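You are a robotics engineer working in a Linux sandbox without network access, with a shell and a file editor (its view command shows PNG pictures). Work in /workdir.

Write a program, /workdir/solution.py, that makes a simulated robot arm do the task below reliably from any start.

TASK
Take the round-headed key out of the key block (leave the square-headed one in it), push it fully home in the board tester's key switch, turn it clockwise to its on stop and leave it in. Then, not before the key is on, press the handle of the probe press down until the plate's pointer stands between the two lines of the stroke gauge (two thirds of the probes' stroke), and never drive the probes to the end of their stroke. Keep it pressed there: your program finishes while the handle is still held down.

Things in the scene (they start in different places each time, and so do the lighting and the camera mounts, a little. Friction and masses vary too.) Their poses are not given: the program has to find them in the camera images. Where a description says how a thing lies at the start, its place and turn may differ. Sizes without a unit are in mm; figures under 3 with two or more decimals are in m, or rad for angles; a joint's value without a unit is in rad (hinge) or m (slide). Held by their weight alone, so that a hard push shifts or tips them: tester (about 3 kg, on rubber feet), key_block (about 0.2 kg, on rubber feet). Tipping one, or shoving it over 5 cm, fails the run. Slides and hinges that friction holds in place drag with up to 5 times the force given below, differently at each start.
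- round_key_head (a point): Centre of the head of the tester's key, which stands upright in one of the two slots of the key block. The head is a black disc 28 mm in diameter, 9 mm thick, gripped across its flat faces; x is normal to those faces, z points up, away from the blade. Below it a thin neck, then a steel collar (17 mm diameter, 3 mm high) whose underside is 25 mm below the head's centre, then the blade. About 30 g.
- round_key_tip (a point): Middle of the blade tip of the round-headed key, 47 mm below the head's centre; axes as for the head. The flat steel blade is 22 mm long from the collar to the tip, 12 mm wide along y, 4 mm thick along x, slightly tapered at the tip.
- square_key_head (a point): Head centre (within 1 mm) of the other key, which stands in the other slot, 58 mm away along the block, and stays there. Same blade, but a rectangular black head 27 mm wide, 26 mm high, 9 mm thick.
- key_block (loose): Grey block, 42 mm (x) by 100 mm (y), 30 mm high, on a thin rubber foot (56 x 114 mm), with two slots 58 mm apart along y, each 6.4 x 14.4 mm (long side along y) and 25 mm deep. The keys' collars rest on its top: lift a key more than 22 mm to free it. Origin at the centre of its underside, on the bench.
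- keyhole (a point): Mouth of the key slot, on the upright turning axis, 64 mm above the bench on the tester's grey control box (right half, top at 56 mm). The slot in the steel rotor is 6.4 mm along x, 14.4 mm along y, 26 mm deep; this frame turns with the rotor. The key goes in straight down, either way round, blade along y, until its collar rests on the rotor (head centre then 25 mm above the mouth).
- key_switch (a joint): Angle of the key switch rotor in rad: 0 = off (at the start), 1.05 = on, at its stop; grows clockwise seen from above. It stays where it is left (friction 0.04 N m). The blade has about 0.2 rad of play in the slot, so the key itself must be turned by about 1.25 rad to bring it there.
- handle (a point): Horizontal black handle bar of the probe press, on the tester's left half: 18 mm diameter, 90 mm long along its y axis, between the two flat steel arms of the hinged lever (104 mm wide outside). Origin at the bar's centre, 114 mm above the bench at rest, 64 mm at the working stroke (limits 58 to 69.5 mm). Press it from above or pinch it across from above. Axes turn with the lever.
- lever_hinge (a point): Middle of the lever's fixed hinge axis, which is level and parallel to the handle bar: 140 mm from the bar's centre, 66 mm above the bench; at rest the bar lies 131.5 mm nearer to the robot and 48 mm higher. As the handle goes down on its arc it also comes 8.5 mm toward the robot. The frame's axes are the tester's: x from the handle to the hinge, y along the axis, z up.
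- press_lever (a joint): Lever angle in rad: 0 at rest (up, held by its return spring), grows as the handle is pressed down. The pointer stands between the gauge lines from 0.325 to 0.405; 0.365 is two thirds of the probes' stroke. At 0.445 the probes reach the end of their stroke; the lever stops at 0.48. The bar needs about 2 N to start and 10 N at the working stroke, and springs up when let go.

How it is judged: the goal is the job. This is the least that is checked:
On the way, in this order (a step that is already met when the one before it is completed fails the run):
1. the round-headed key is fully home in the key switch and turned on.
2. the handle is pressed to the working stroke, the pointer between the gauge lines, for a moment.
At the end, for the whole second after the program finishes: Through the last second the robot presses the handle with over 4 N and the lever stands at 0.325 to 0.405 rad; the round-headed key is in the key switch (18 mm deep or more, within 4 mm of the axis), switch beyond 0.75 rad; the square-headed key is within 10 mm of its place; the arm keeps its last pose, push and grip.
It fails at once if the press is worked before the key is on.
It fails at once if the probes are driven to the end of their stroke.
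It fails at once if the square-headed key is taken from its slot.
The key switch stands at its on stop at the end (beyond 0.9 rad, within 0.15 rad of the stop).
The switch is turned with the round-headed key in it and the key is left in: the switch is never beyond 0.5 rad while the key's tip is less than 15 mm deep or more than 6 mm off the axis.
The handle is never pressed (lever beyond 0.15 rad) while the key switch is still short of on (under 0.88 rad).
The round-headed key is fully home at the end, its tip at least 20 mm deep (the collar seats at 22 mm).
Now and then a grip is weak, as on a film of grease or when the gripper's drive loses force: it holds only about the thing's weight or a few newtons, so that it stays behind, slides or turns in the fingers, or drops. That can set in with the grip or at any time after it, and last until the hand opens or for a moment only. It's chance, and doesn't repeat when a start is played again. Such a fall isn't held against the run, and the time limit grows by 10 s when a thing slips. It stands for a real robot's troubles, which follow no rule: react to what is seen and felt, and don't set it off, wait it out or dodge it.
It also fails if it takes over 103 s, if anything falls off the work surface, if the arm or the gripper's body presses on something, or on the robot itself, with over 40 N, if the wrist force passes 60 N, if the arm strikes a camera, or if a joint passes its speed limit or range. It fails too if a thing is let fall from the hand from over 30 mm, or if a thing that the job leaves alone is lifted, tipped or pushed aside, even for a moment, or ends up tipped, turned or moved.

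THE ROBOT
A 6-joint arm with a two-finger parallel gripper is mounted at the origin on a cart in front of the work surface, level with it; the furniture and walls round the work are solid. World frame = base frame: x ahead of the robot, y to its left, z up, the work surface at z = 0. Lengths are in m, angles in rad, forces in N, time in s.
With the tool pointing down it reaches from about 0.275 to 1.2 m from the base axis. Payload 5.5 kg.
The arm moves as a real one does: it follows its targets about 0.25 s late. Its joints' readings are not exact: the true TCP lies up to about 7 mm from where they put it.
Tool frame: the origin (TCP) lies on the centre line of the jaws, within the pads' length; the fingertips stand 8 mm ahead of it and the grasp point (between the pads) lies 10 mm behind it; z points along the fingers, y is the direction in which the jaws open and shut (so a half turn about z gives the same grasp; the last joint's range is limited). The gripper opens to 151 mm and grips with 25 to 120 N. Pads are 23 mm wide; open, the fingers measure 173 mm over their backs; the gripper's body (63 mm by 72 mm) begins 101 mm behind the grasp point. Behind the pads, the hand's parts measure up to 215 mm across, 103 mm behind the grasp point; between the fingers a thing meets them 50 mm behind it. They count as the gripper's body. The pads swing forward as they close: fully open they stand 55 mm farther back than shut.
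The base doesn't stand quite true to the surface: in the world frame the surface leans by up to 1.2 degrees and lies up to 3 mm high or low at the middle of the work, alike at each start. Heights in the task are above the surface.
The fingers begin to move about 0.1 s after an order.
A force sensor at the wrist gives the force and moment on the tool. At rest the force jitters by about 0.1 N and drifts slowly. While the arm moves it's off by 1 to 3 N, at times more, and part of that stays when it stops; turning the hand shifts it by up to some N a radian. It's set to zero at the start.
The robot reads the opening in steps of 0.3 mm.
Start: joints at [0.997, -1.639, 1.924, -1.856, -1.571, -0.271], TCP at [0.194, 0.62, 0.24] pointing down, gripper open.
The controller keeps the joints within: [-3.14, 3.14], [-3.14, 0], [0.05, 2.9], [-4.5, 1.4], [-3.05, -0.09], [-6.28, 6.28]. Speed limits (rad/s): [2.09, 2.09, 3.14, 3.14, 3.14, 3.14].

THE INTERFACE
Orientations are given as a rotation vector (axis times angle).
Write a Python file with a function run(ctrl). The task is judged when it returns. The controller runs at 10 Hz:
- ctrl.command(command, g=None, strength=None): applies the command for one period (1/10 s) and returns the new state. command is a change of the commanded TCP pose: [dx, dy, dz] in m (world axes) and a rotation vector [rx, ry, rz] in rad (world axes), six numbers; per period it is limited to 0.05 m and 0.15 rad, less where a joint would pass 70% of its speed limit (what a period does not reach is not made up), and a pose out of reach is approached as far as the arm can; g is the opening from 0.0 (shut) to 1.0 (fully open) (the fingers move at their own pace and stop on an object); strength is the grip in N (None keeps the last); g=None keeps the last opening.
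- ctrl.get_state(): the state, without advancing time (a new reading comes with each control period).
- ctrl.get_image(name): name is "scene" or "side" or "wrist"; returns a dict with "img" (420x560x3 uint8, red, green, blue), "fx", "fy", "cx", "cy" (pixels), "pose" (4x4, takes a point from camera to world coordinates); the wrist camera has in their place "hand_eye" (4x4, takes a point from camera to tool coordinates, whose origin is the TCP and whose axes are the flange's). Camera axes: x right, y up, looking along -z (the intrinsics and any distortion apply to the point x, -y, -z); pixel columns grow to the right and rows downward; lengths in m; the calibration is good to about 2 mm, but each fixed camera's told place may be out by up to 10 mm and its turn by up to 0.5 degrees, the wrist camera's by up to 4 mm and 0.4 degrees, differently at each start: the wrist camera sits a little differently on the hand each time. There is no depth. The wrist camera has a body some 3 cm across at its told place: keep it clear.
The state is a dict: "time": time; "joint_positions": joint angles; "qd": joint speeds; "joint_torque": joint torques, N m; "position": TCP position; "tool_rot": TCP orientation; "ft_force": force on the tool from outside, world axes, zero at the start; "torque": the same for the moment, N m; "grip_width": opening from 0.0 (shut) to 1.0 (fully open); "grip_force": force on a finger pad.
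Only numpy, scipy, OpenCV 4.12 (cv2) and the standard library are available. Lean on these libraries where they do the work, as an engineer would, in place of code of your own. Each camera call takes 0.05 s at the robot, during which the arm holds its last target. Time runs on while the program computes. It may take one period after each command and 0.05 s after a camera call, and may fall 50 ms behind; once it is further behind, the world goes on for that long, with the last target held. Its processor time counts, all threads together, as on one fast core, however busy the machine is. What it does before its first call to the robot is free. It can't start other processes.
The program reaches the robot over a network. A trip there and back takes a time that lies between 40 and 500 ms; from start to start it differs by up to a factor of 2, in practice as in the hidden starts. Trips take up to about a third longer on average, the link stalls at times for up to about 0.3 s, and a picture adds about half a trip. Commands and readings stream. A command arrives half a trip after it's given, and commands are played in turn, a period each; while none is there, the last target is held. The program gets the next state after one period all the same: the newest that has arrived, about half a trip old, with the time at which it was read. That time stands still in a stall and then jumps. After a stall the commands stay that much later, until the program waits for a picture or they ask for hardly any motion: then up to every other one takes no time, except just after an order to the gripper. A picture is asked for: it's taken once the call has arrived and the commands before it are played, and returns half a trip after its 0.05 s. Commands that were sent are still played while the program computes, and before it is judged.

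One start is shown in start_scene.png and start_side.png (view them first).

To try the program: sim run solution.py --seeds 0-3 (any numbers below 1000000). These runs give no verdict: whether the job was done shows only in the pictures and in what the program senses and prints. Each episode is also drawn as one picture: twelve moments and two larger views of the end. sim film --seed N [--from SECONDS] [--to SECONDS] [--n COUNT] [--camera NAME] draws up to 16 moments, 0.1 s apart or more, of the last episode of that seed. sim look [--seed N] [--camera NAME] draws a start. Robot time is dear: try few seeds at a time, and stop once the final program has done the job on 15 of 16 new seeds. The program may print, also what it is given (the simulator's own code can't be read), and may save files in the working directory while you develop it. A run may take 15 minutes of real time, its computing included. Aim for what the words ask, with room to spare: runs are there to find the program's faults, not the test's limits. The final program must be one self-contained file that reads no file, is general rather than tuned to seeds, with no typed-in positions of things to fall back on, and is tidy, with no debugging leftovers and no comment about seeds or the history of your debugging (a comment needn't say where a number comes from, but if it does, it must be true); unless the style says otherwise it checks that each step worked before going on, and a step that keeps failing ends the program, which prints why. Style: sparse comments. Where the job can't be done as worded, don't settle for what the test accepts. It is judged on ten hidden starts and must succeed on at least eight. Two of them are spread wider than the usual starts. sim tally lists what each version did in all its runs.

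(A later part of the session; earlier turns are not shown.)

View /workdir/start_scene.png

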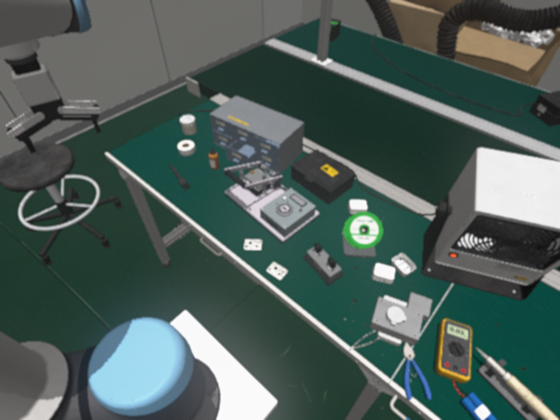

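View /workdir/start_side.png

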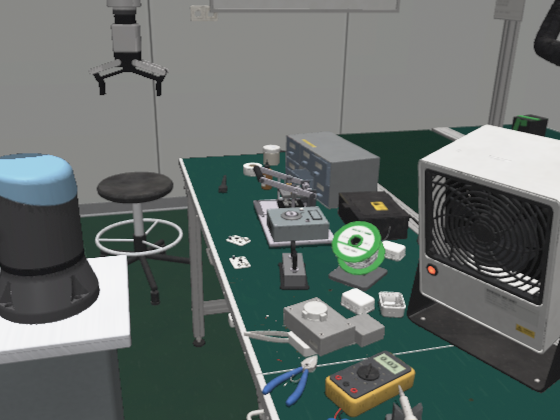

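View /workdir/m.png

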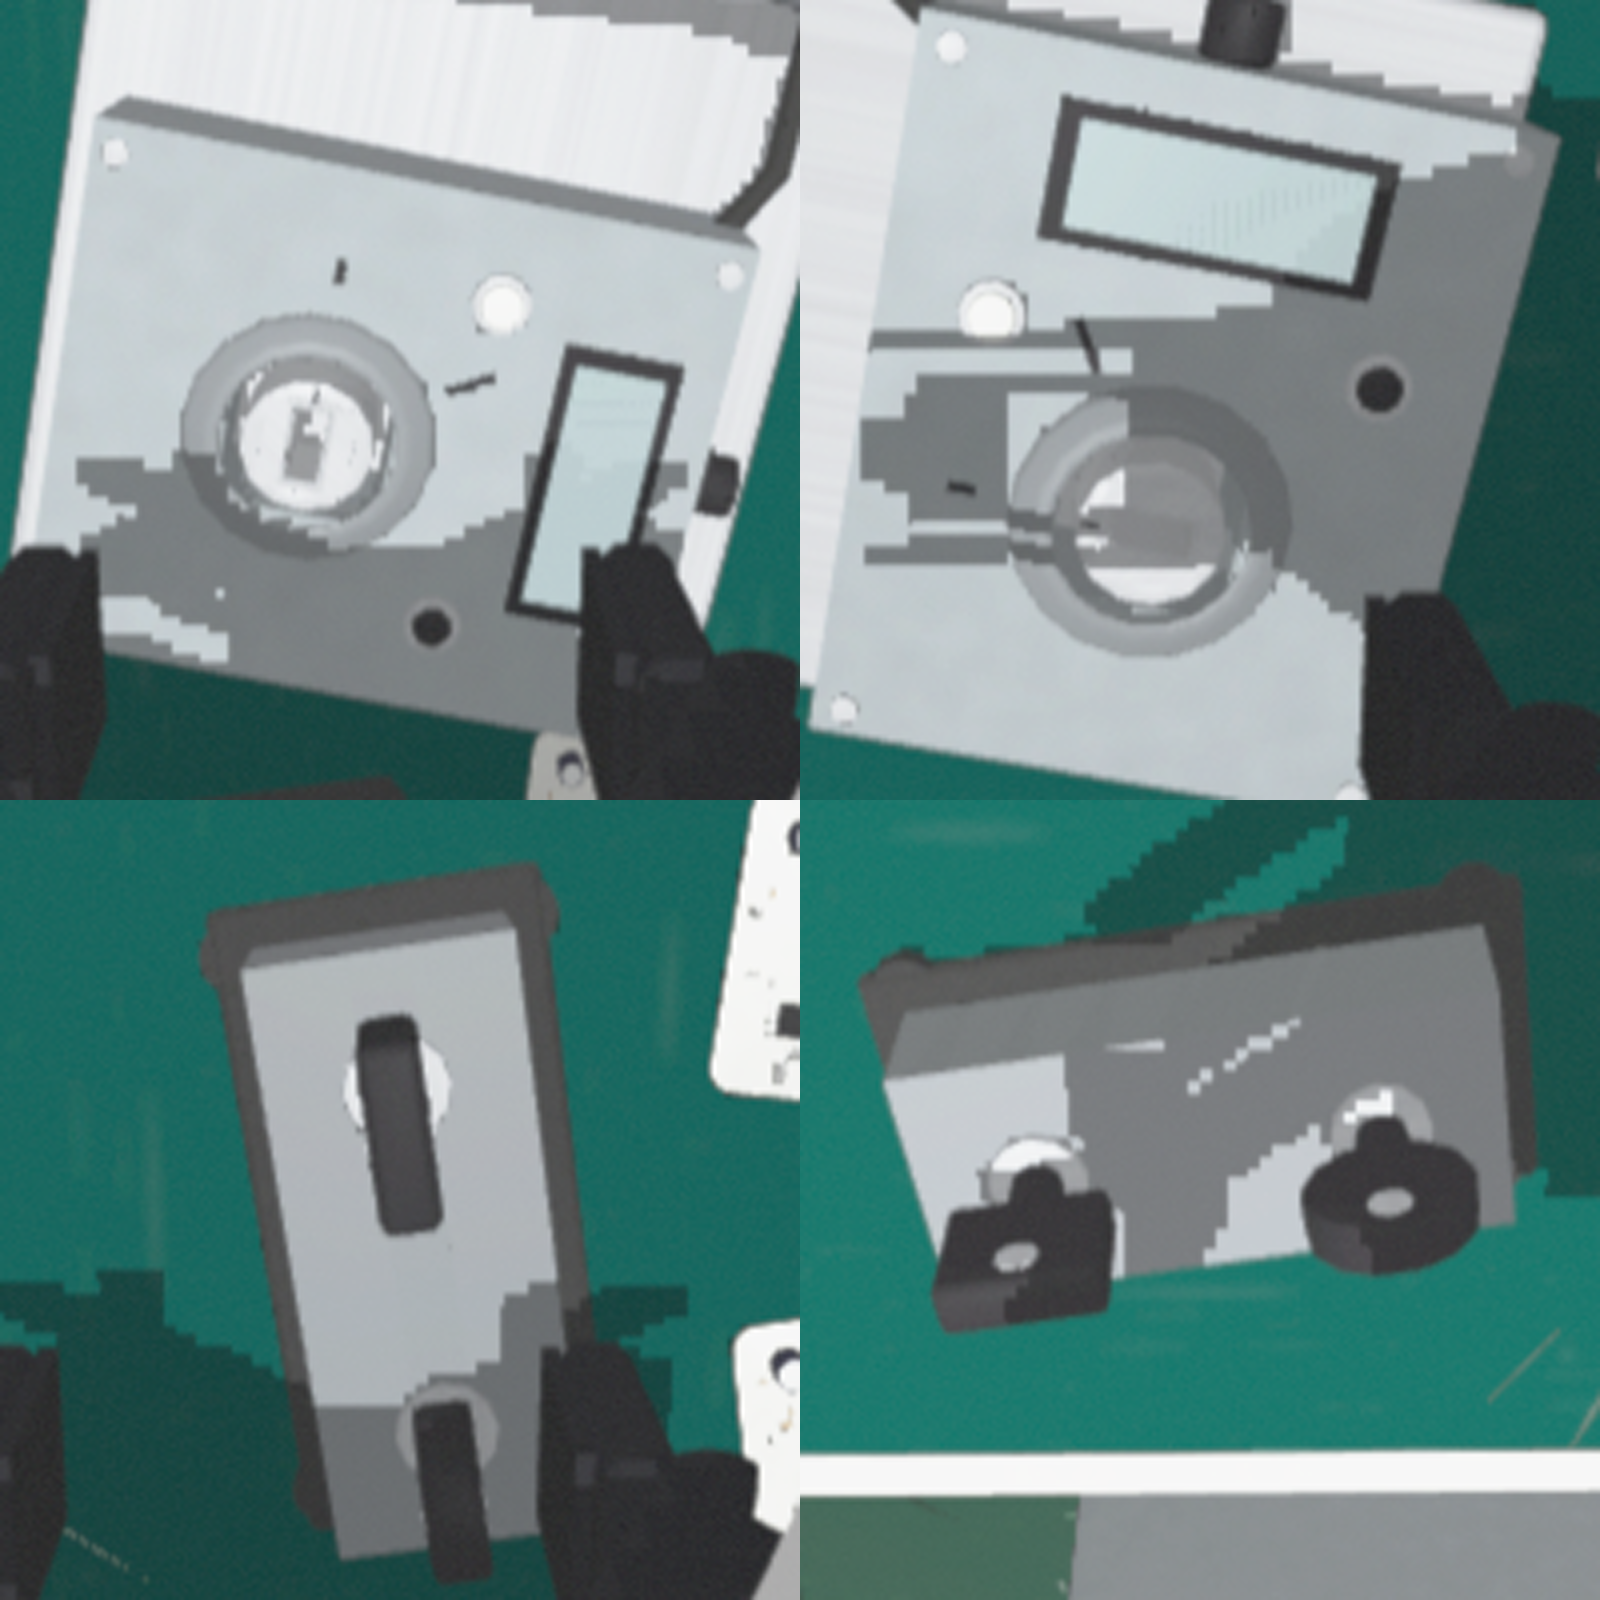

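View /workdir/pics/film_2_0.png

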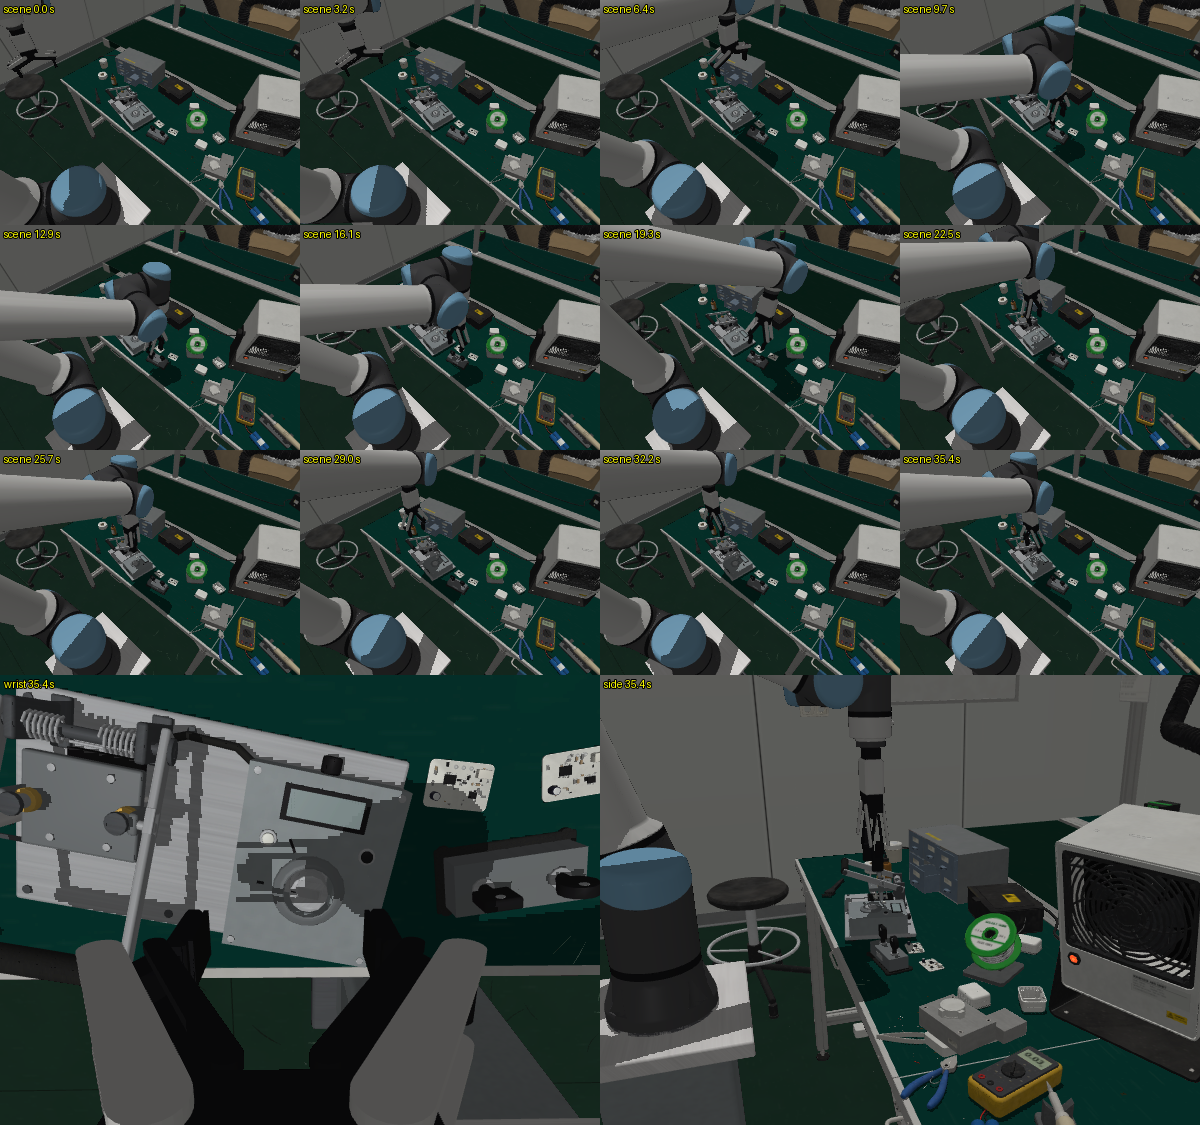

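```bash
cd /workdir; cat > geo.py <<'E'
import numpy as np,pickle,cv2
from scipy.spatial.transform import Rotation as Rot
from scipy.optimize import least_squares
np.set_printoptions(precision=4,suppress=True,linewidth=160)
def T_of(s):
    T=np.eye(4); T[:3,:3]=Rot.from_rotvec(s['tool_rot']).as_matrix(); T[:3,3]=s['position']; return T
def pose(c): return c['pose'] if 'pose' in c else T_of(c['s'])@c['hand_eye']
def proj(c,P,T=None):
    T=pose(c) if T is None else T
    q=(P-T[:3,3])@T[:3,:3]
    return np.stack([c['cx']+c['fx']*q[...,0]/-q[...,2],c['cy']-c['fy']*q[...,1]/-q[...,2]],-1)
def tri(obs):
    r=least_squares(lambda p:np.concatenate([proj(c,p)-uv for c,uv in obs]),[.45,.2,.05]); return r.x,r.fun
def ortho(c,o,yaw,z,h=0.08,res=0.0002):
    a=np.arange(h,-h,-res); X,Y=np.meshgrid(a,a,indexing='ij')
    P=np.stack([o[0]+np.cos(yaw)*X-np.sin(yaw)*Y,o[1]+np.sin(yaw)*X+np.cos(yaw)*Y,np.full_like(X,z)],-1)
    uv=proj(c,P).astype('f'); r=cv2.remap(c['img'][...,::-1],uv[...,0],uv[...,1],cv2.INTER_CUBIC)
    st=0.01 if h<0.1 else 0.02
    for t in np.arange(-h,h,st):
        i=int(round((h-t)/res))
        for u in np.arange(-h,h,st): cv2.circle(r,(i,int(round((h-u)/res))),1,(0,0,255),-1)
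        cv2.putText(r,'%d'%round(t*1e3),(0,i+4),0,0.4,(0,255,255));cv2.putText(r,'%d'%round(t*1e3),(i-10,12),0,0.4,(0,255,255))
    return r
E
cat > a1.py <<'E'
from geo import *
sh=pickle.load(open('d/p1.pkl','rb'))[0]
def f(i,u0,v0,x,y): return (sh[i],np.array([u0-99+ (x+.5)/4-.5, v0-99+(y+.5)/4-.5]))
pts={'button':((431,627),(579,389)),'lamp':((502,304),(193,316)),'lcd1':((568,345),(238,236)),'lcd2':((684,368),(264,95)),'lcd3':((505,609),(568,299)),'tick':((340,271),(161,488)),'rotor':((305,444),(350,535)),'ring':((308,434),(349,521)),'screw':((115,153),(44,709)),'screw2':((730,276),(152,46))}
R={}
for k,(a,b) in pts.items():
    p,e=tri([f(9,280,170,*a),f(15,300,160,*b)]); R[k]=p; print(k,p,e)
d=R['screw2']-R['screw']; yaw=np.arctan2(d[1],d[0]); print(yaw)
o=R['ring']
cv2.imwrite('m.png',np.vstack([np.hstack([ortho(sh[i],o,yaw,R['button'][2]) for i in r]) for r in ((9,15),(14,10))]))
E
python3 a1.py
```

View /workdir/m.png

```text
button [0.4649 0.1776 0.0713] [-0.4109  0.4468 -0.3521 -0.3693]
lamp [0.4777 0.2434 0.0704] [-1.0131  0.9127 -0.8069 -0.8805]
lcd1 [0.4908 0.2354 0.07  ] [-0.7135  0.6327 -0.5516 -0.6039]
lcd2 [0.5136 0.2309 0.0698] [-0.6597  0.5558 -0.4814 -0.5327]
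lcd3 [0.4798 0.1797 0.0675] [-0.7204  0.7495 -0.5932 -0.628 ]
tick [0.4469 0.2496 0.0685] [-0.7032  0.6738 -0.6034 -0.6499]
rotor [0.4399 0.2166 0.0739] [-0.6778  0.7142 -0.6027 -0.6364]
ring [0.4402 0.2167 0.0666] [-0.6446  0.675  -0.5721 -0.6048]
screw [0.4049 0.272  0.0681] [-0.5621  0.5647 -0.5277 -0.5627]
screw2 [0.5213 0.2489 0.0701] [-0.7915  0.6241 -0.5601 -0.6285]
-0.19613653674112405
```

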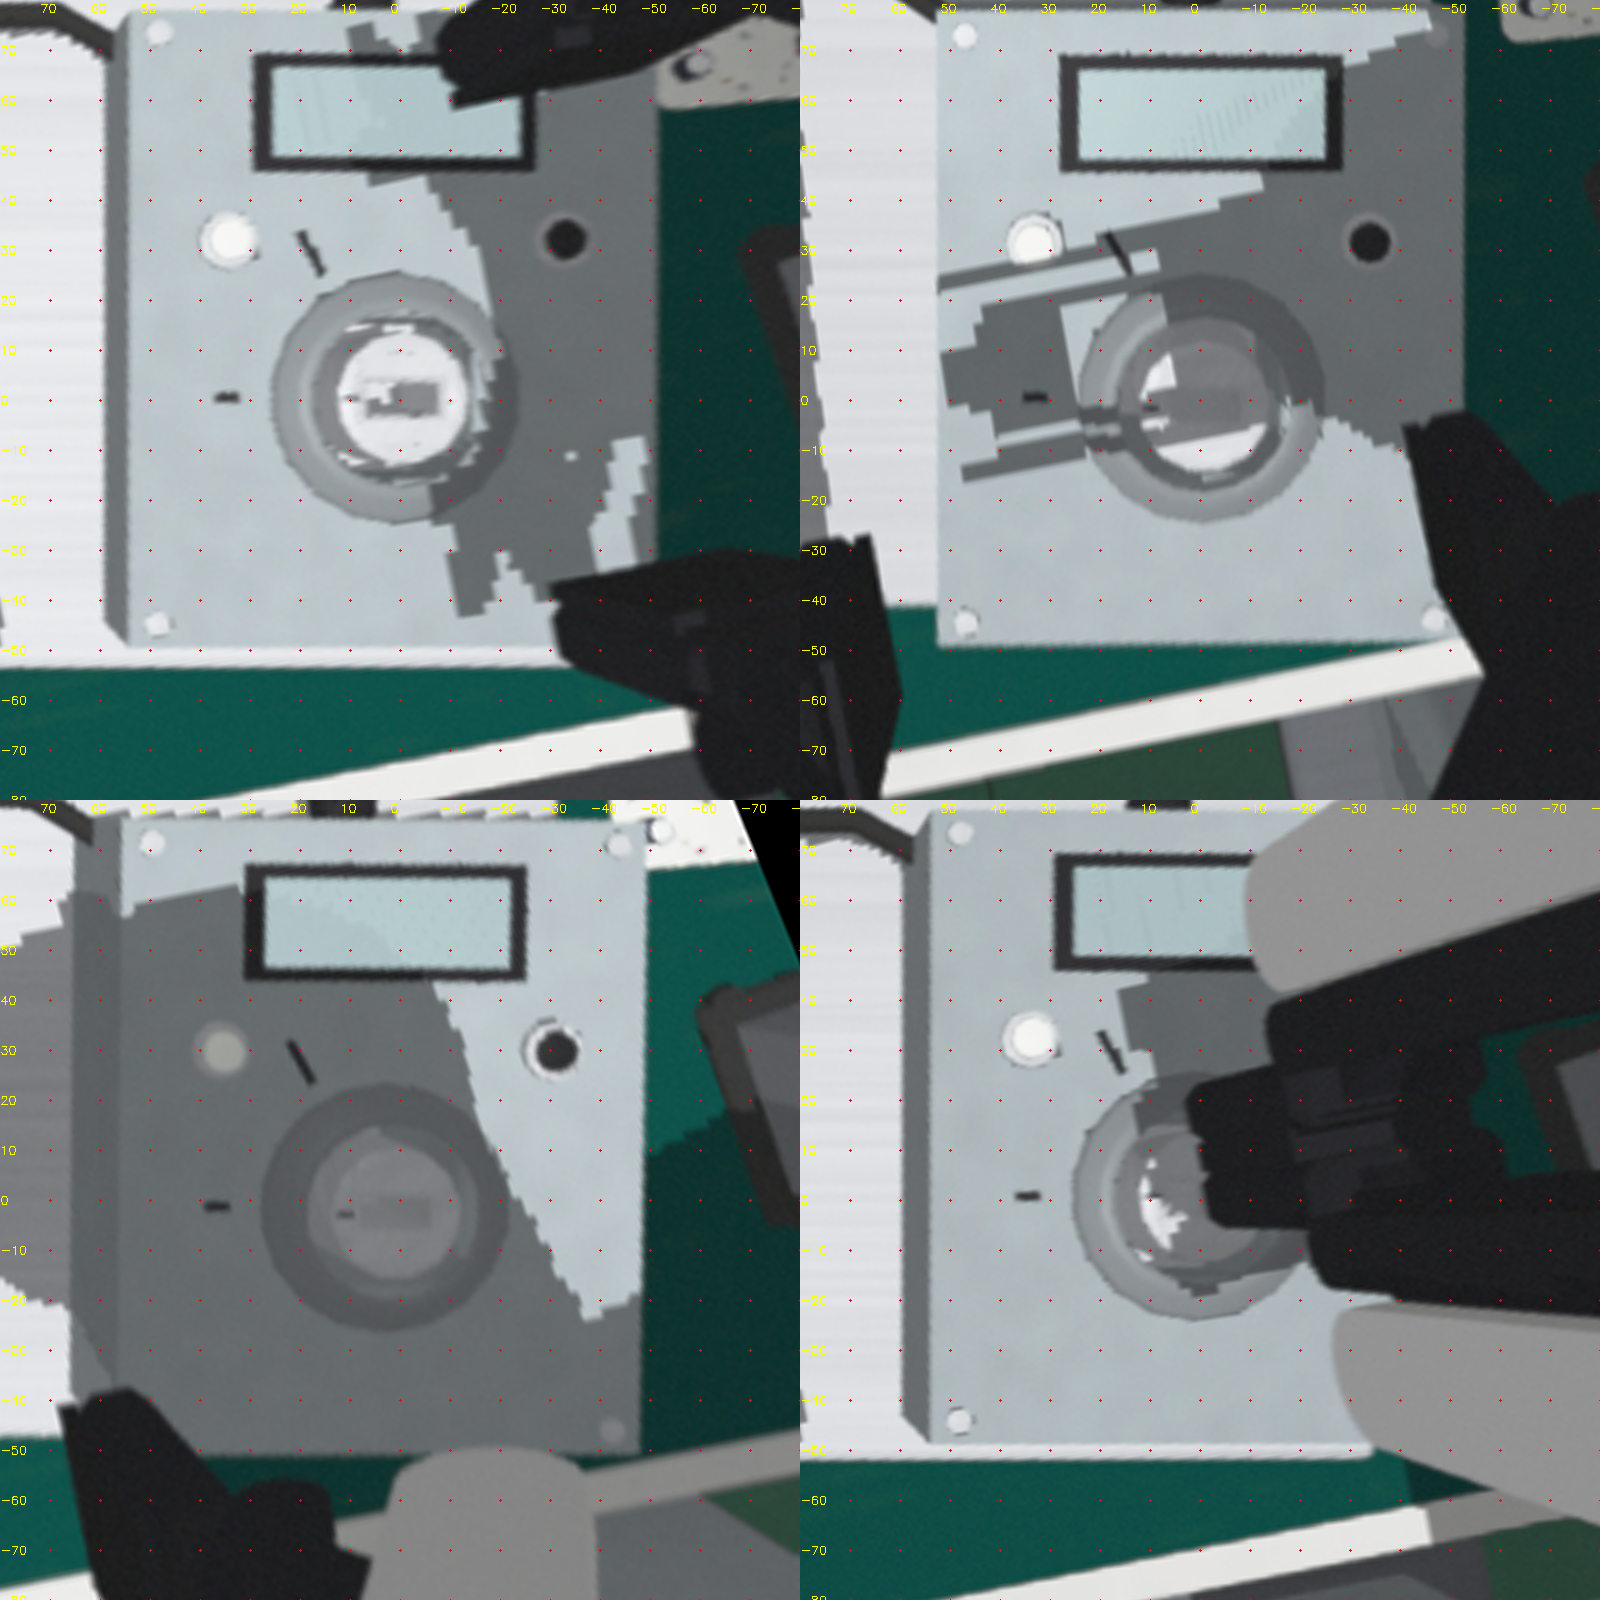

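```bash
cd /workdir; cat > a2.py <<'E'
from geo import *
from scipy.ndimage import gaussian_filter1d
import sys
sh=pickle.load(open('d/p1.pkl','rb'))[0]
def se3(x):
    T=np.eye(4); T[:3,:3]=Rot.from_rotvec(x[3:]).as_matrix(); T[:3,3]=x[:3]; return T
def poly(c,n):
    c=np.array(c,float); P=[];N=[]
    ctr=c.mean(0)
    for a,b,k in zip(c,np.roll(c,-1,0),n):
        t=np.linspace(0.12,0.88,k)[:,None]; P.append(a+t*(b-a)); m=(a+b)/2-ctr; N.append(np.tile(m/np.linalg.norm(m),(k,1)))
    return np.vstack(P),np.vstack(N)
def rect(x,y,hx,hy,z,n): return poly([(x-hx,y-hy,z),(x+hx,y-hy,z),(x+hx,y+hy,z),(x-hx,y+hy,z)],n*2)
def circ(x,y,r,z,n):
    a=np.arange(n)*2*np.pi/n; N=np.c_[np.cos(a),np.sin(a),0*a]; return np.array([x,y,z])+r*N,N
D0=dict(lx=59.5,ly=0,lhx=12,lhy=29,lz=57,ihx=9.5,ihy=25.5,iz=57.5,bx=33,by=-35,br=4.4,bz=59,ringr=25.5,ringz=56.5,tx=14.5,ty=0,thx=66,thy=54,t1=35,t2=35,t2a=1.05)
def model(d):
    parts=[(rect(d['lx'],d['ly'],d['lhx'],d['lhy'],d['lz'],[7,18]),1),(rect(d['lx'],d['ly'],d['ihx'],d['ihy'],d['iz'],[6,16]),-1),
     (circ(d['bx'],d['by'],d['br'],d['bz'],12),1),(circ(0,0,d['ringr'],d['ringz'],32),1),(rect(d['tx'],d['ty'],d['thx'],d['thy'],56,[16,16]),0)]
    P=np.vstack([p[0][0] for p in parts])/1e3; N=np.vstack([p[0][1]*(p[1] or 1) for p in parts]); S=np.concatenate([np.full(len(p[0][0]),abs(p[1])) for p in parts])
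    return P,N,S
def meas(c,T,P,N,S,reach):
    uv=proj(c,P,T); t=proj(c,P+1e-4*np.cross([0,0,1],N),T)-uv; n=np.c_[-t[:,1],t[:,0]]; n/=np.linalg.norm(n,axis=1)[:,None]
    n*=np.sign(((proj(c,P+1e-4*N,T)-uv)*n).sum(1))[:,None]
    s=np.arange(-reach-1.5,reach+1.51,0.25); q=(uv[:,None]+s[None,:,None]*n[:,None]).astype('f')
    g=cv2.remap(c['img'].astype('f').mean(2),q[...,0],q[...,1],cv2.INTER_CUBIC)
    d=gaussian_filter1d(g,2,axis=1,order=1)*4; d=np.where(S[:,None]>0,d,abs(d))
    k=6+np.argmax(d[:,6:-6],1); i=np.arange(len(k)); a,b,e=d[i,k-1],d[i,k],d[i,k+1]
    off=s[k]+0.25*0.5*(a-e)/np.minimum(a-2*b+e,-1e-6)
    ok=(b>4)&(b>=a)&(b>=e)&(uv[:,1]>3)&(uv[:,1]<416)&(uv[:,0]>3)&(uv[:,0]<556)
    return ok,uv+off[:,None]*n,n
ids=[2,9,10,13,14,15]; keys=list(D0)
def unpack(x):
    return x[:6],x[6:12],x[12:12+6*len(ids)].reshape(-1,6),dict(zip(keys,x[12+6*len(ids):]))
def cam(x,j):
    h,t,v,d=unpack(x); c=sh[ids[j]]
    return np.linalg.inv(se3(t))@T_of(c['s'])@se3(v[j])@se3(h)@c['hand_eye']
x=np.r_[np.zeros(6),0.4402,0.2167,0.003,0,0,-0.196,np.zeros(6*len(ids)),[D0[k] for k in keys]]
for it,reach in enumerate([5,4,3,2,2,1.5,1.5,1.5]):
    P,N,S=model(unpack(x)[3]); M=[meas(sh[i],cam(x,j),P,N,S,reach) for j,i in enumerate(ids)]
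    def res(x,raw=False):
        h,t,v,d=unpack(x); P=model(d)[0]
        r=[((proj(sh[i],P,cam(x,j))-M[j][1])*M[j][2]).sum(1)[M[j][0]] for j,i in enumerate(ids)]
        if raw: return r
        r=np.concatenate(r); sc=max(0.25,reach/4) if it<5 else .25
        r=np.sign(r)*np.sqrt(np.log1p((r/sc)**2))*sc/0.25
        return np.r_[r,h/np.repeat([.0025,.004],3),t[3:5]/0.02,(v/np.repeat([.0003,.001],3)).ravel(),[(d[k]-D0[k])/(0.03 if k=='t2a' else (0.1 if it<2 else 2)) for k in keys]]
    x=least_squares(res,x,x_scale='jac',max_nfev=15).x
    print(reach,[(len(r),round(np.median(abs(r)),2)) for r in res(x,True)])
h,t,v,d=unpack(x); print(h,t,v,{k:round(v,2) for k,v in d.items()},sep='\n')
out=[]
for j,i in enumerate(ids):
    c=dict(sh[i]); c['pose']=cam(x,j); out.append(c)
pickle.dump((out,h),open('d/cal.pkl','wb'))
cv2.imwrite('m.png',np.vstack([np.hstack([ortho(out[i],(0,0),0,z) for i,z in r]) for r in (((1,.056),(5,.056)),((1,.064),(4,.064)))]))
E
python3 a2.py
```

View /workdir/m.png

```text
5 [(199, np.float64(0.19)), (187, np.float64(0.31)), (144, np.float64(0.15)), (98, np.float64(0.28)), (122, np.float64(0.33)), (173, np.float64(0.25))]
4 [(200, np.float64(0.12)), (184, np.float64(0.15)), (143, np.float64(0.13)), (88, np.float64(0.19)), (201, np.float64(0.17)), (194, np.float64(0.14))]
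3 [(196, np.float64(0.11)), (180, np.float64(0.13)), (136, np.float64(0.11)), (87, np.float64(0.16)), (200, np.float64(0.15)), (195, np.float64(0.13))]
2 [(197, np.float64(0.11)), (178, np.float64(0.1)), (136, np.float64(0.15)), (74, np.float64(0.14)), (186, np.float64(0.11)), (182, np.float64(0.1))]
2 [(198, np.float64(0.11)), (179, np.float64(0.1)), (136, np.float64(0.16)), (75, np.float64(0.13)), (186, np.float64(0.12)), (182, np.float64(0.11))]
1.5 [(198, np.float64(0.09)), (180, np.float64(0.1)), (135, np.float64(0.14)), (75, np.float64(0.12)), (185, np.float64(0.12)), (181, np.float64(0.1))]
1.5 [(198, np.float64(0.1)), (180, np.float64(0.1)), (135, np.float64(0.14)), (76, np.float64(0.12)), (184, np.float64(0.12)), (181, np.float64(0.1))]
1.5 [(198, np.float64(0.1)), (180, np.float64(0.1)), (136, np.float64(0.14)), (76, np.float64(0.12)), (184, np.float64(0.12)), (181, np.float64(0.1))]
[ 0.0022 -0.0013  0.     -0.0059  0.0011 -0.0036]
[ 0.4411  0.2172  0.0045  0.0078 -0.0181 -0.1927]
[[ 0.0003  0.      0.0001 -0.0002  0.0005  0.0002]
 [-0.0005  0.      0.0002 -0.0003 -0.0007  0.0006]
 [ 0.0001 -0.     -0.0004  0.0002 -0.      0.0001]
 [ 0.0002 -0.      0.0001 -0.0001  0.0005  0.0002]
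 [ 0.0002  0.     -0.     -0.     -0.0001 -0.0019]
 [-0.0002 -0.      0.0001  0.     -0.0002  0.0006]]
{'lx': np.float64(58.55), 'ly': np.float64(-0.05), 'lhx': np.float64(12.04), 'lhy': np.float64(29.15), 'lz': np.float64(56.91), 'ihx': np.float64(9.24), 'ihy': np.float64(25.36), 'iz': np.float64(58.01), 'bx': np.float64(32.35), 'by': np.float64(-34.36), 'br': np.float64(4.09), 'bz': np.float64(59.57), 'ringr': np.float64(25.65), 'ringz': np.float64(57.92), 'tx': np.float64(12.17), 'ty': np.float64(-0.1), 'thx': np.float64(67.68), 'thy': np.float64(54.56), 't1': np.float64(35.0), 't2': np.float64(35.0), 't2a': np.float64(1.05)}
```

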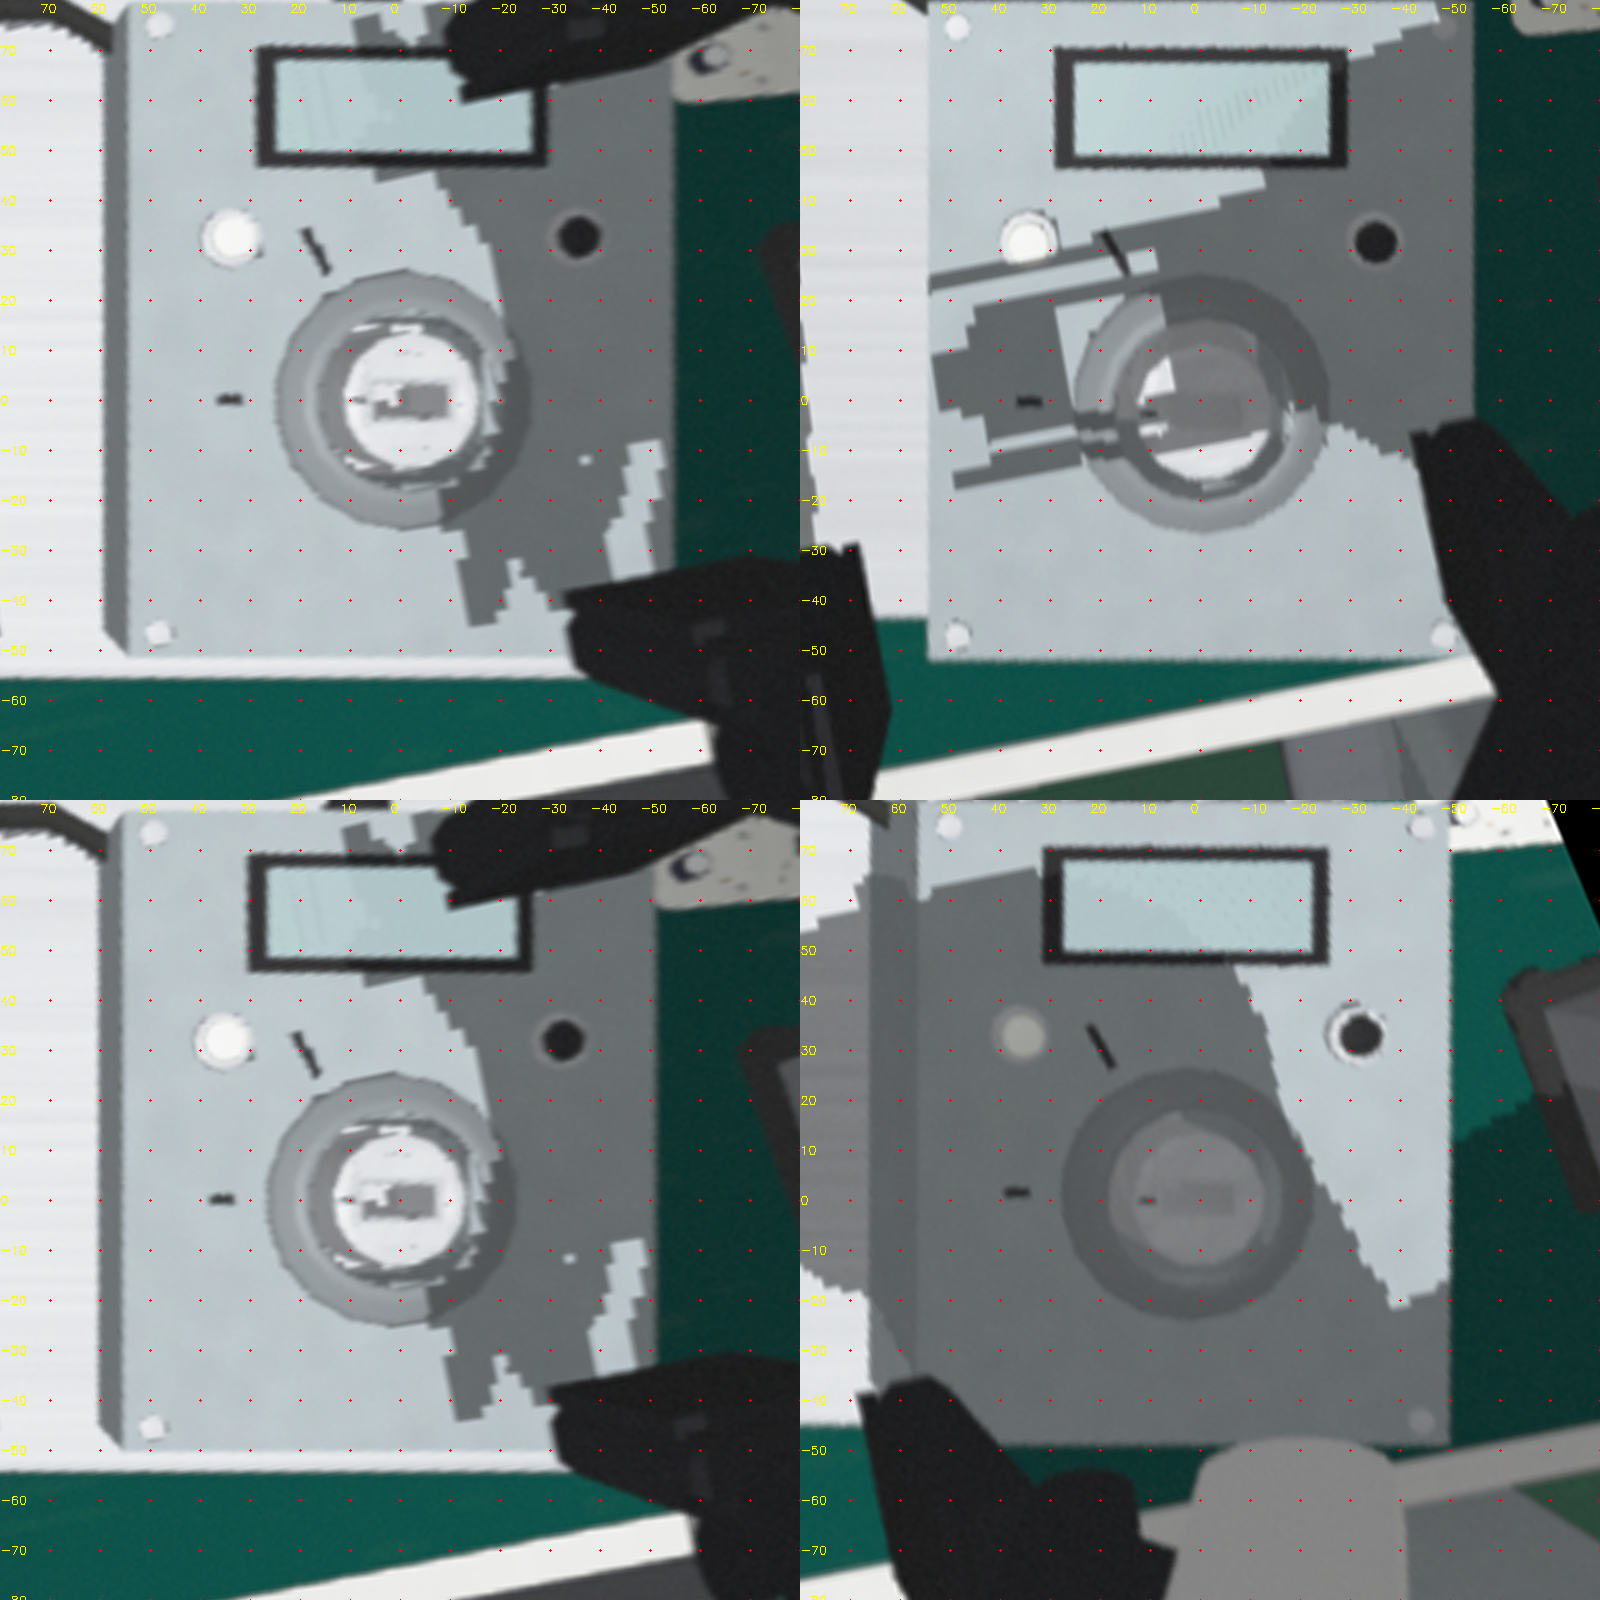

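```bash
cd /workdir; cat > a3.py <<'E'
from geo import *
out,h=pickle.load(open('d/cal.pkl','rb'))
cv2.imwrite('m.png',np.vstack([np.hstack([ortho(out[i],(0,0.12),0,z,0.12,0.0003) for i,z in r]) for r in (((3,.114),(4,.114)),((3,.066),(0,.015)))]))
E
python3 a3.py
```

View /workdir/m.png

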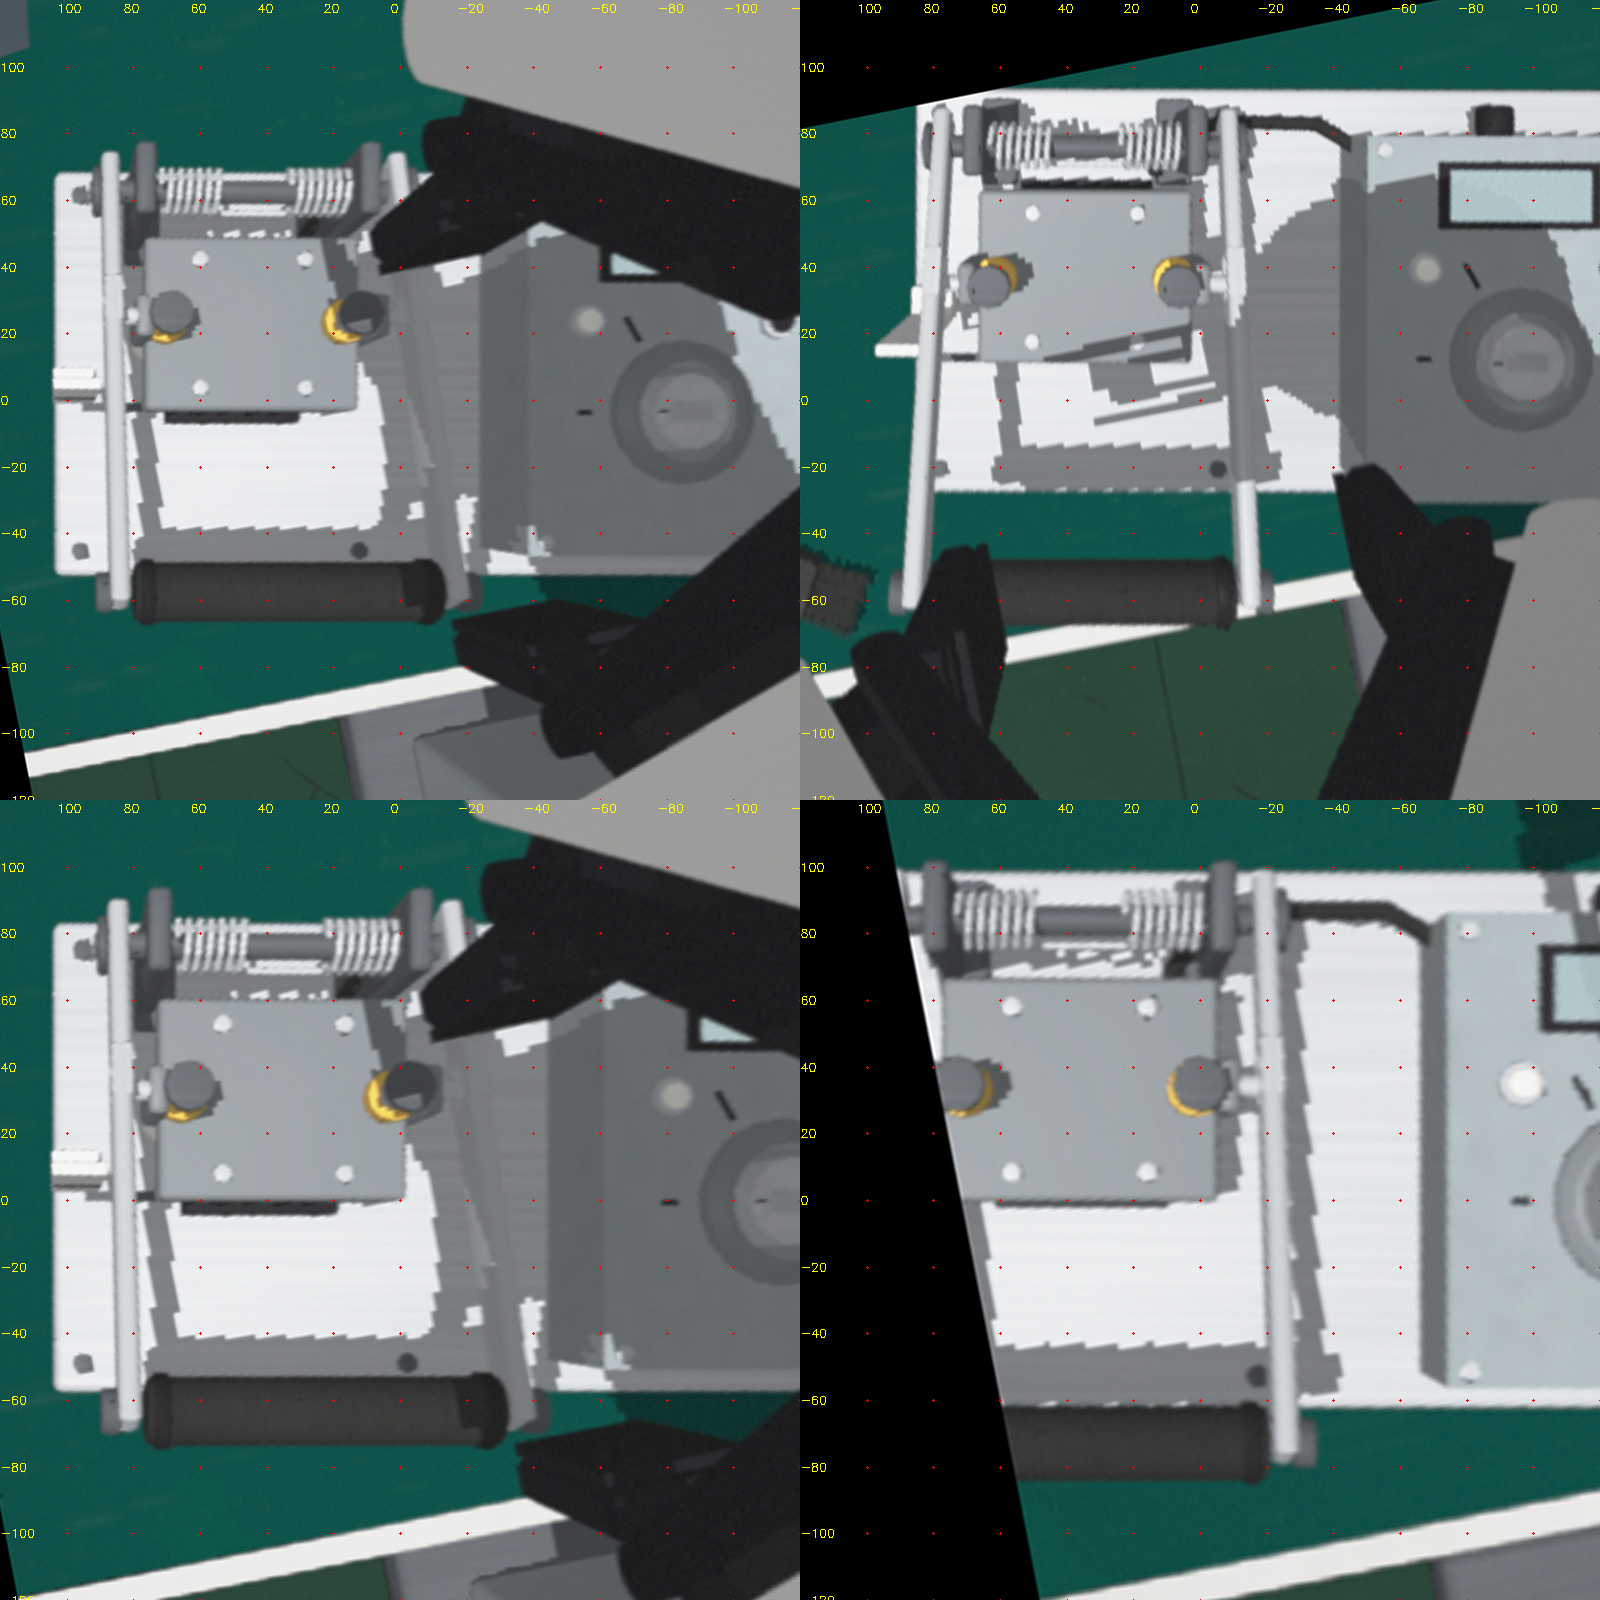

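```bash
cd /workdir; cat > a4.py <<'E'
from geo import *
sh,log=pickle.load(open('d/p1.pkl','rb'))
for s,p,r in log[5:75]: print('%.2f'%s['time'],(p*1e3).round(1),((s['position']-p)*1e3).round(2),abs(s['qd']).max().round(4),s['ft_force'].round(1),s['torque'].round(2),round(s['grip_width'],3))
print(tri([(sh[0],np.array([481,150])),(sh[1],np.array([483,127]))]))
print(tri([(sh[0],np.array([449,187])),(sh[1],np.array([423,156]))]))
E
python3 a4.py
```

```text
0.97 [193.8 620.4 240. ] [-0.01  0.01  0.02] 0.0008 [-0.  -0.1  0. ] [ 0.01 -0.01  0.  ] 0.999
1.62 [193.8 620.4 240. ] [0.   0.02 0.01] 0.0013 [-0.  -0.1  0. ] [-0. -0. -0.] 0.999
1.73 [194.9 619.  240.2] [-1.07  1.42 -0.22] 0.0008 [-0.   0.1 -0. ] [ 0.   -0.01  0.  ] 0.999
1.82 [198.  614.9 240.9] [-4.17  5.5  -0.92] 0.0007 [0.1 0.  0.1] [ 0. -0.  0.] 0.999
1.93 [203.  608.4 242.1] [-9.13 12.04 -2.03] 0.0007 [ 0.2  0.1 -0.1] [ 0.01 -0.   -0.01] 0.999
2.02 [209.6 599.6 243.6] [-15.74  20.79  -3.54] 0.0023 [ 0.   0.2 -0.1] [ 0.01 -0.    0.01] 0.999
2.12 [217.8 588.8 245.4] [-23.67  31.21  -5.33] 0.0212 [-0.5  0.3 -0.3] [0.04 0.02 0.01] 0.999
2.23 [227.4 576.2 247.6] [-32.19  42.4   -7.26] 0.061 [-0.9  0.5 -0.1] [0.06 0.06 0.  ] 0.999
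2.32 [238.2 562.  250. ] [-40.88  53.79  -9.23] 0.1114 [-0.8  1.4  0.7] [0.08 0.06 0.  ] 0.999
2.42 [250.1 546.4 252.7] [-48.83  64.39 -11.02] 0.1727 [-0.4  0.8 -0.4] [ 0.08  0.07 -0.  ] 0.999
2.52 [262.8 529.6 255.6] [-55.52  73.34 -12.51] 0.2348 [-1.4  0.2 -0.2] [0.08 0.06 0.  ] 0.999
2.62 [276.3 511.8 258.6] [-61.74  81.72 -13.91] 0.2945 [-0.2  0.2 -0.3] [ 0.07  0.05 -0.  ] 0.999
2.72 [290.4 493.3 261.8] [-67.89  89.97 -15.3 ] 0.3458 [-0.1  2.1 -1.6] [ 0.06  0.05 -0.  ] 0.999
2.82 [304.8 474.3 265. ] [-72.42  96.18 -16.29] 0.3994 [-0.3  0.9 -0.2] [0.05 0.04 0.  ] 0.999
2.92 [319.5 454.9 268.3] [-76.03 101.18 -17.11] 0.4475 [ 1.   0.5 -0.5] [ 0.06  0.03 -0.01] 0.999
3.02 [334.3 435.5 271.7] [-77.67 103.61 -17.49] 0.495 [-0.5 -1.1  1.6] [ 0.03  0.03 -0.  ] 0.999
3.12 [349.  416.1 275. ] [-80.51 107.55 -18.14] 0.5293 [ 0.3  0.6 -0.8] [0.03 0.02 0.  ] 0.999
3.23 [363.5 397.1 278.2] [-80.22 107.39 -18.08] 0.5661 [-0.5 -1.2  0.5] [0.03 0.03 0.  ] 0.999
3.33 [377.5 378.6 281.4] [-80.15 107.46 -18.12] 0.5914 [ 1.1 -1.3 -0.6] [ 0.03  0.01 -0.01] 0.999
3.40 [391.  360.9 284.4] [-82.85 111.1  -18.74] 0.6061 [-1.3 -0.5  0.7] [0.02 0.02 0.  ] 0.999
3.52 [403.7 344.1 287.3] [-78.58 105.63 -17.8 ] 0.6201 [ 0.6  1.  -1.2] [ 0.01 -0.    0.  ] 0.999
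3.62 [415.6 328.4 290. ] [-74.65 100.48 -16.95] 0.6221 [-1.1 -0.6 -2.1] [-0.02 -0.    0.  ] 0.999
3.72 [426.4 314.2 292.4] [-72.24  97.32 -16.44] 0.6162 [-0.8 -0.6 -0.3] [-0.01 -0.01 -0.01] 0.999
3.83 [436.  301.6 294.6] [-66.58  89.8  -15.16] 0.6006 [ 1.4 -0.2  0.2] [-0.03 -0.01 -0.  ] 0.999
3.92 [444.2 290.8 296.4] [-62.29  84.09 -14.2 ] 0.5784 [ 0.3  0.3 -1.3] [-0.02 -0.01  0.  ] 0.999
4.01 [450.9 282.  297.9] [-57.03  77.03 -13.01] 0.5502 [-0.3  1.1 -0.3] [-0.03 -0.02 -0.  ] 0.999
4.12 [455.8 275.5 299.1] [-47.76  64.61 -10.91] 0.5042 [ 0.1 -1.8 -0.6] [-0.05 -0.04 -0.  ] 0.999
4.22 [458.9 271.4 299.8] [-39.71  53.77  -9.09] 0.4573 [ 0.4 -1.4  0.5] [-0.06 -0.05  0.  ] 0.999
4.33 [460. 270. 300.] [-30.7   41.69  -7.05] 0.4039 [-1.1  0.  -0. ] [-0.05 -0.03  0.  ] 0.999
4.42 [460. 270. 300.] [-22.6  30.8  -5.2] 0.3506 [-1.3  0.4 -0.1] [-0.07 -0.05 -0.  ] 0.999
4.53 [460. 270. 300.] [-14.57  19.99  -3.34] 0.2775 [ 0.4  0.6 -0.3] [-0.08 -0.05  0.  ] 0.999
4.61 [460. 270. 300.] [-9.66 13.32 -2.24] 0.2189 [0.1 0.2 0. ] [-0.07 -0.04 -0.  ] 0.999
4.72 [460. 270. 300.] [-4.75  6.67 -1.09] 0.134 [ 0.1 -0.1  0.1] [-0.07 -0.05  0.  ] 0.999
4.83 [460. 270. 300.] [-2.38  3.37 -0.53] 0.0743 [-0.1 -0.1 -0.7] [-0.05 -0.03  0.  ] 0.999
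5.46 [460. 270. 300.] [-0.04  0.06 -0.  ] 0.0012 [-0.7 -0.1 -0.2] [-0.01  0.   -0.  ] 0.999
5.55 [460.  267.3 300. ] [0.01 2.72 0.04] 0.0009 [-0.5  0.  -0. ] [-0.01  0.01  0.  ] 0.999
5.65 [460.  259.7 300. ] [-0.01 10.36  0.01] 0.0014 [-0.7  0.1 -0.1] [-0.01  0.02 -0.  ] 0.999
5.76 [460.  247.7 300. ] [-0.   22.28  0.01] 0.0012 [-0.5  0.1 -0.2] [-0.01  0.01  0.  ] 0.999
5.84 [460.  232.2 300. ] [ 0.01 37.82  0.01] 0.0017 [-0.4  0.1 -0.2] [ 0.    0.01 -0.  ] 0.999
5.96 [460.  213.7 300. ] [-0.   55.65  0.01] 0.0287 [-0.2  0.5 -0.1] [0.05 0.01 0.  ] 0.999
6.06 [460.  192.8 300. ] [ 0.01 73.76  0.  ] 0.0817 [-0.1  1.1 -0.2] [ 0.11  0.01 -0.01] 0.999
6.15 [460.  170.4 300. ] [ 0.04 90.96  0.02] 0.1463 [-0.5  1.2  0.3] [ 0.12 -0.01 -0.  ] 0.999
6.24 [460.  146.9 300. ] [  0.15 106.1    0.04] 0.2134 [-1.1  0.5 -0. ] [ 0.11  0.01 -0.01] 0.999
6.35 [460.  123.1 300. ] [  0.32 116.2    0.07] 0.2933 [-0.7  0.5  0.6] [ 0.1 -0.  -0. ] 0.999
6.45 [460.   99.6 300. ] [  0.51 123.71   0.11] 0.3607 [-0.4  1.2 -0.5] [ 0.1  0.  -0. ] 0.999
6.55 [460.   77.2 300. ] [  0.75 127.52   0.16] 0.4174 [-2.  -0.7 -0.6] [0.07 0.01 0.  ] 0.999
6.66 [460.   56.3 300. ] [  0.97 125.86   0.17] 0.4659 [ 1.7  0.6 -0.2] [ 0.05 -0.01 -0.  ] 0.999
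6.76 [460.   37.8 300. ] [  1.14 122.21   0.19] 0.4966 [-0.7 -0.1  0.3] [ 0.03  0.02 -0.  ] 0.999
6.86 [460.   22.3 300. ] [  1.25 114.88   0.17] 0.5112 [ 0.6 -0.2  1.3] [-0.   -0.   -0.01] 0.999
6.94 [460.   10.3 300. ] [  1.31 107.68   0.15] 0.5118 [-0.4  0.4  0.6] [-0.04  0.    0.  ] 0.999
7.05 [460.    2.7 300. ] [ 1.3  91.    0.12] 0.4946 [-0.4 -0.9  0.8] [-0.05  0.01 -0.  ] 0.999
7.16 [460.   0. 300.] [ 1.2  70.78  0.09] 0.4576 [0.4 1.5 2.1] [-0.09 -0.01  0.01] 0.999
7.26 [460.   0. 300.] [ 1.07 51.58  0.08] 0.4035 [-0.5  0.7 -0.7] [-0.1  -0.01 -0.01] 0.999
7.35 [460.   0. 300.] [ 0.87 36.2   0.04] 0.3454 [ 0.6 -0.6  0.8] [-0.12  0.   -0.  ] 0.999
7.46 [460.   0. 300.] [ 0.63 21.47  0.02] 0.2584 [-0.4  0.5 -0.1] [-0.14 -0.   -0.  ] 0.999
7.55 [460.   0. 300.] [ 0.42 12.46  0.  ] 0.1764 [ 0.4  0.  -0.3] [-0.13 -0.   -0.  ] 0.999
7.65 [460.   0. 300.] [0.26 6.33 0.01] 0.0992 [-0.6 -0.4 -0.4] [-0.11 -0.01  0.  ] 0.999
8.31 [460.   0. 300.] [0.01 0.05 0.04] 0.0014 [-0.1  0.3  0. ] [-0.01 -0.01  0.  ] 0.999
8.40 [458.9   1.4 295.8] [ 1.11 -1.36  4.22] 0.0014 [-0.1  0.2 -0. ] [-0.01 -0.01  0.  ] 0.999
8.51 [455.8   5.2 284.4] [ 4.18 -5.17 15.63] 0.0008 [-0.1  0.4 -0.1] [-0.02 -0.01 -0.01] 0.999
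8.61 [451.4  10.8 267.6] [  8.65 -10.78  32.42] 0.0007 [-0.1  0.3  0. ] [-0.01 -0.   -0.  ] 0.999
8.71 [445.9  17.6 247.2] [ 14.06 -17.53  52.72] 0.0082 [0.  0.1 0.4] [-0.03 -0.01 -0.  ] 0.999
8.81 [440.  25. 225.] [ 19.7 -24.5  73.6] 0.0524 [0.3 0.1 0.3] [-0.06 -0.03 -0.  ] 0.94
8.90 [434.1  32.4 202.8] [ 24.58 -30.56  91.66] 0.1278 [-0.  -0.7  0.6] [-0.07 -0.04  0.  ] 0.858
8.99 [428.6  39.2 182.4] [ 27.99 -34.72 104.03] 0.2095 [-0.4 -1.3  2.1] [-0.08 -0.04 -0.  ] 0.759
9.11 [424.2  44.8 165.6] [ 28.48 -35.09 105.08] 0.3043 [-1.  -0.5  0.6] [-0.06 -0.04  0.  ] 0.605
9.21 [421.1  48.6 154.2] [ 27.01 -33.06  98.88] 0.3572 [-1.3 -1.5 -1. ] [-0.05 -0.03 -0.  ] 0.49
9.31 [420.  50. 150.] [ 22.99 -27.87  83.22] 0.3827 [-0.5 -0.9 -0.7] [-0.04 -0.    0.  ] 0.401
9.41 [420.  50. 150.] [ 17.6  -21.08  62.8 ] 0.3644 [-1.2 -0.1  1.5] [-0.    0.02  0.  ] 0.4
9.45 [420.  50. 150.] [ 15.42 -18.37  54.68] 0.3481 [-0.2  0.3  0.8] [-0.    0.02 -0.  ] 0.4
(array([ 0.7601, -0.2183,  0.3309]), array([ 3.31  , -4.7146, -2.8812,  3.645 ]))
(array([ 0.6547, -0.2077,  0.2871]), array([ 3.2283, -4.5455, -3.0407,  3.2608]))
```

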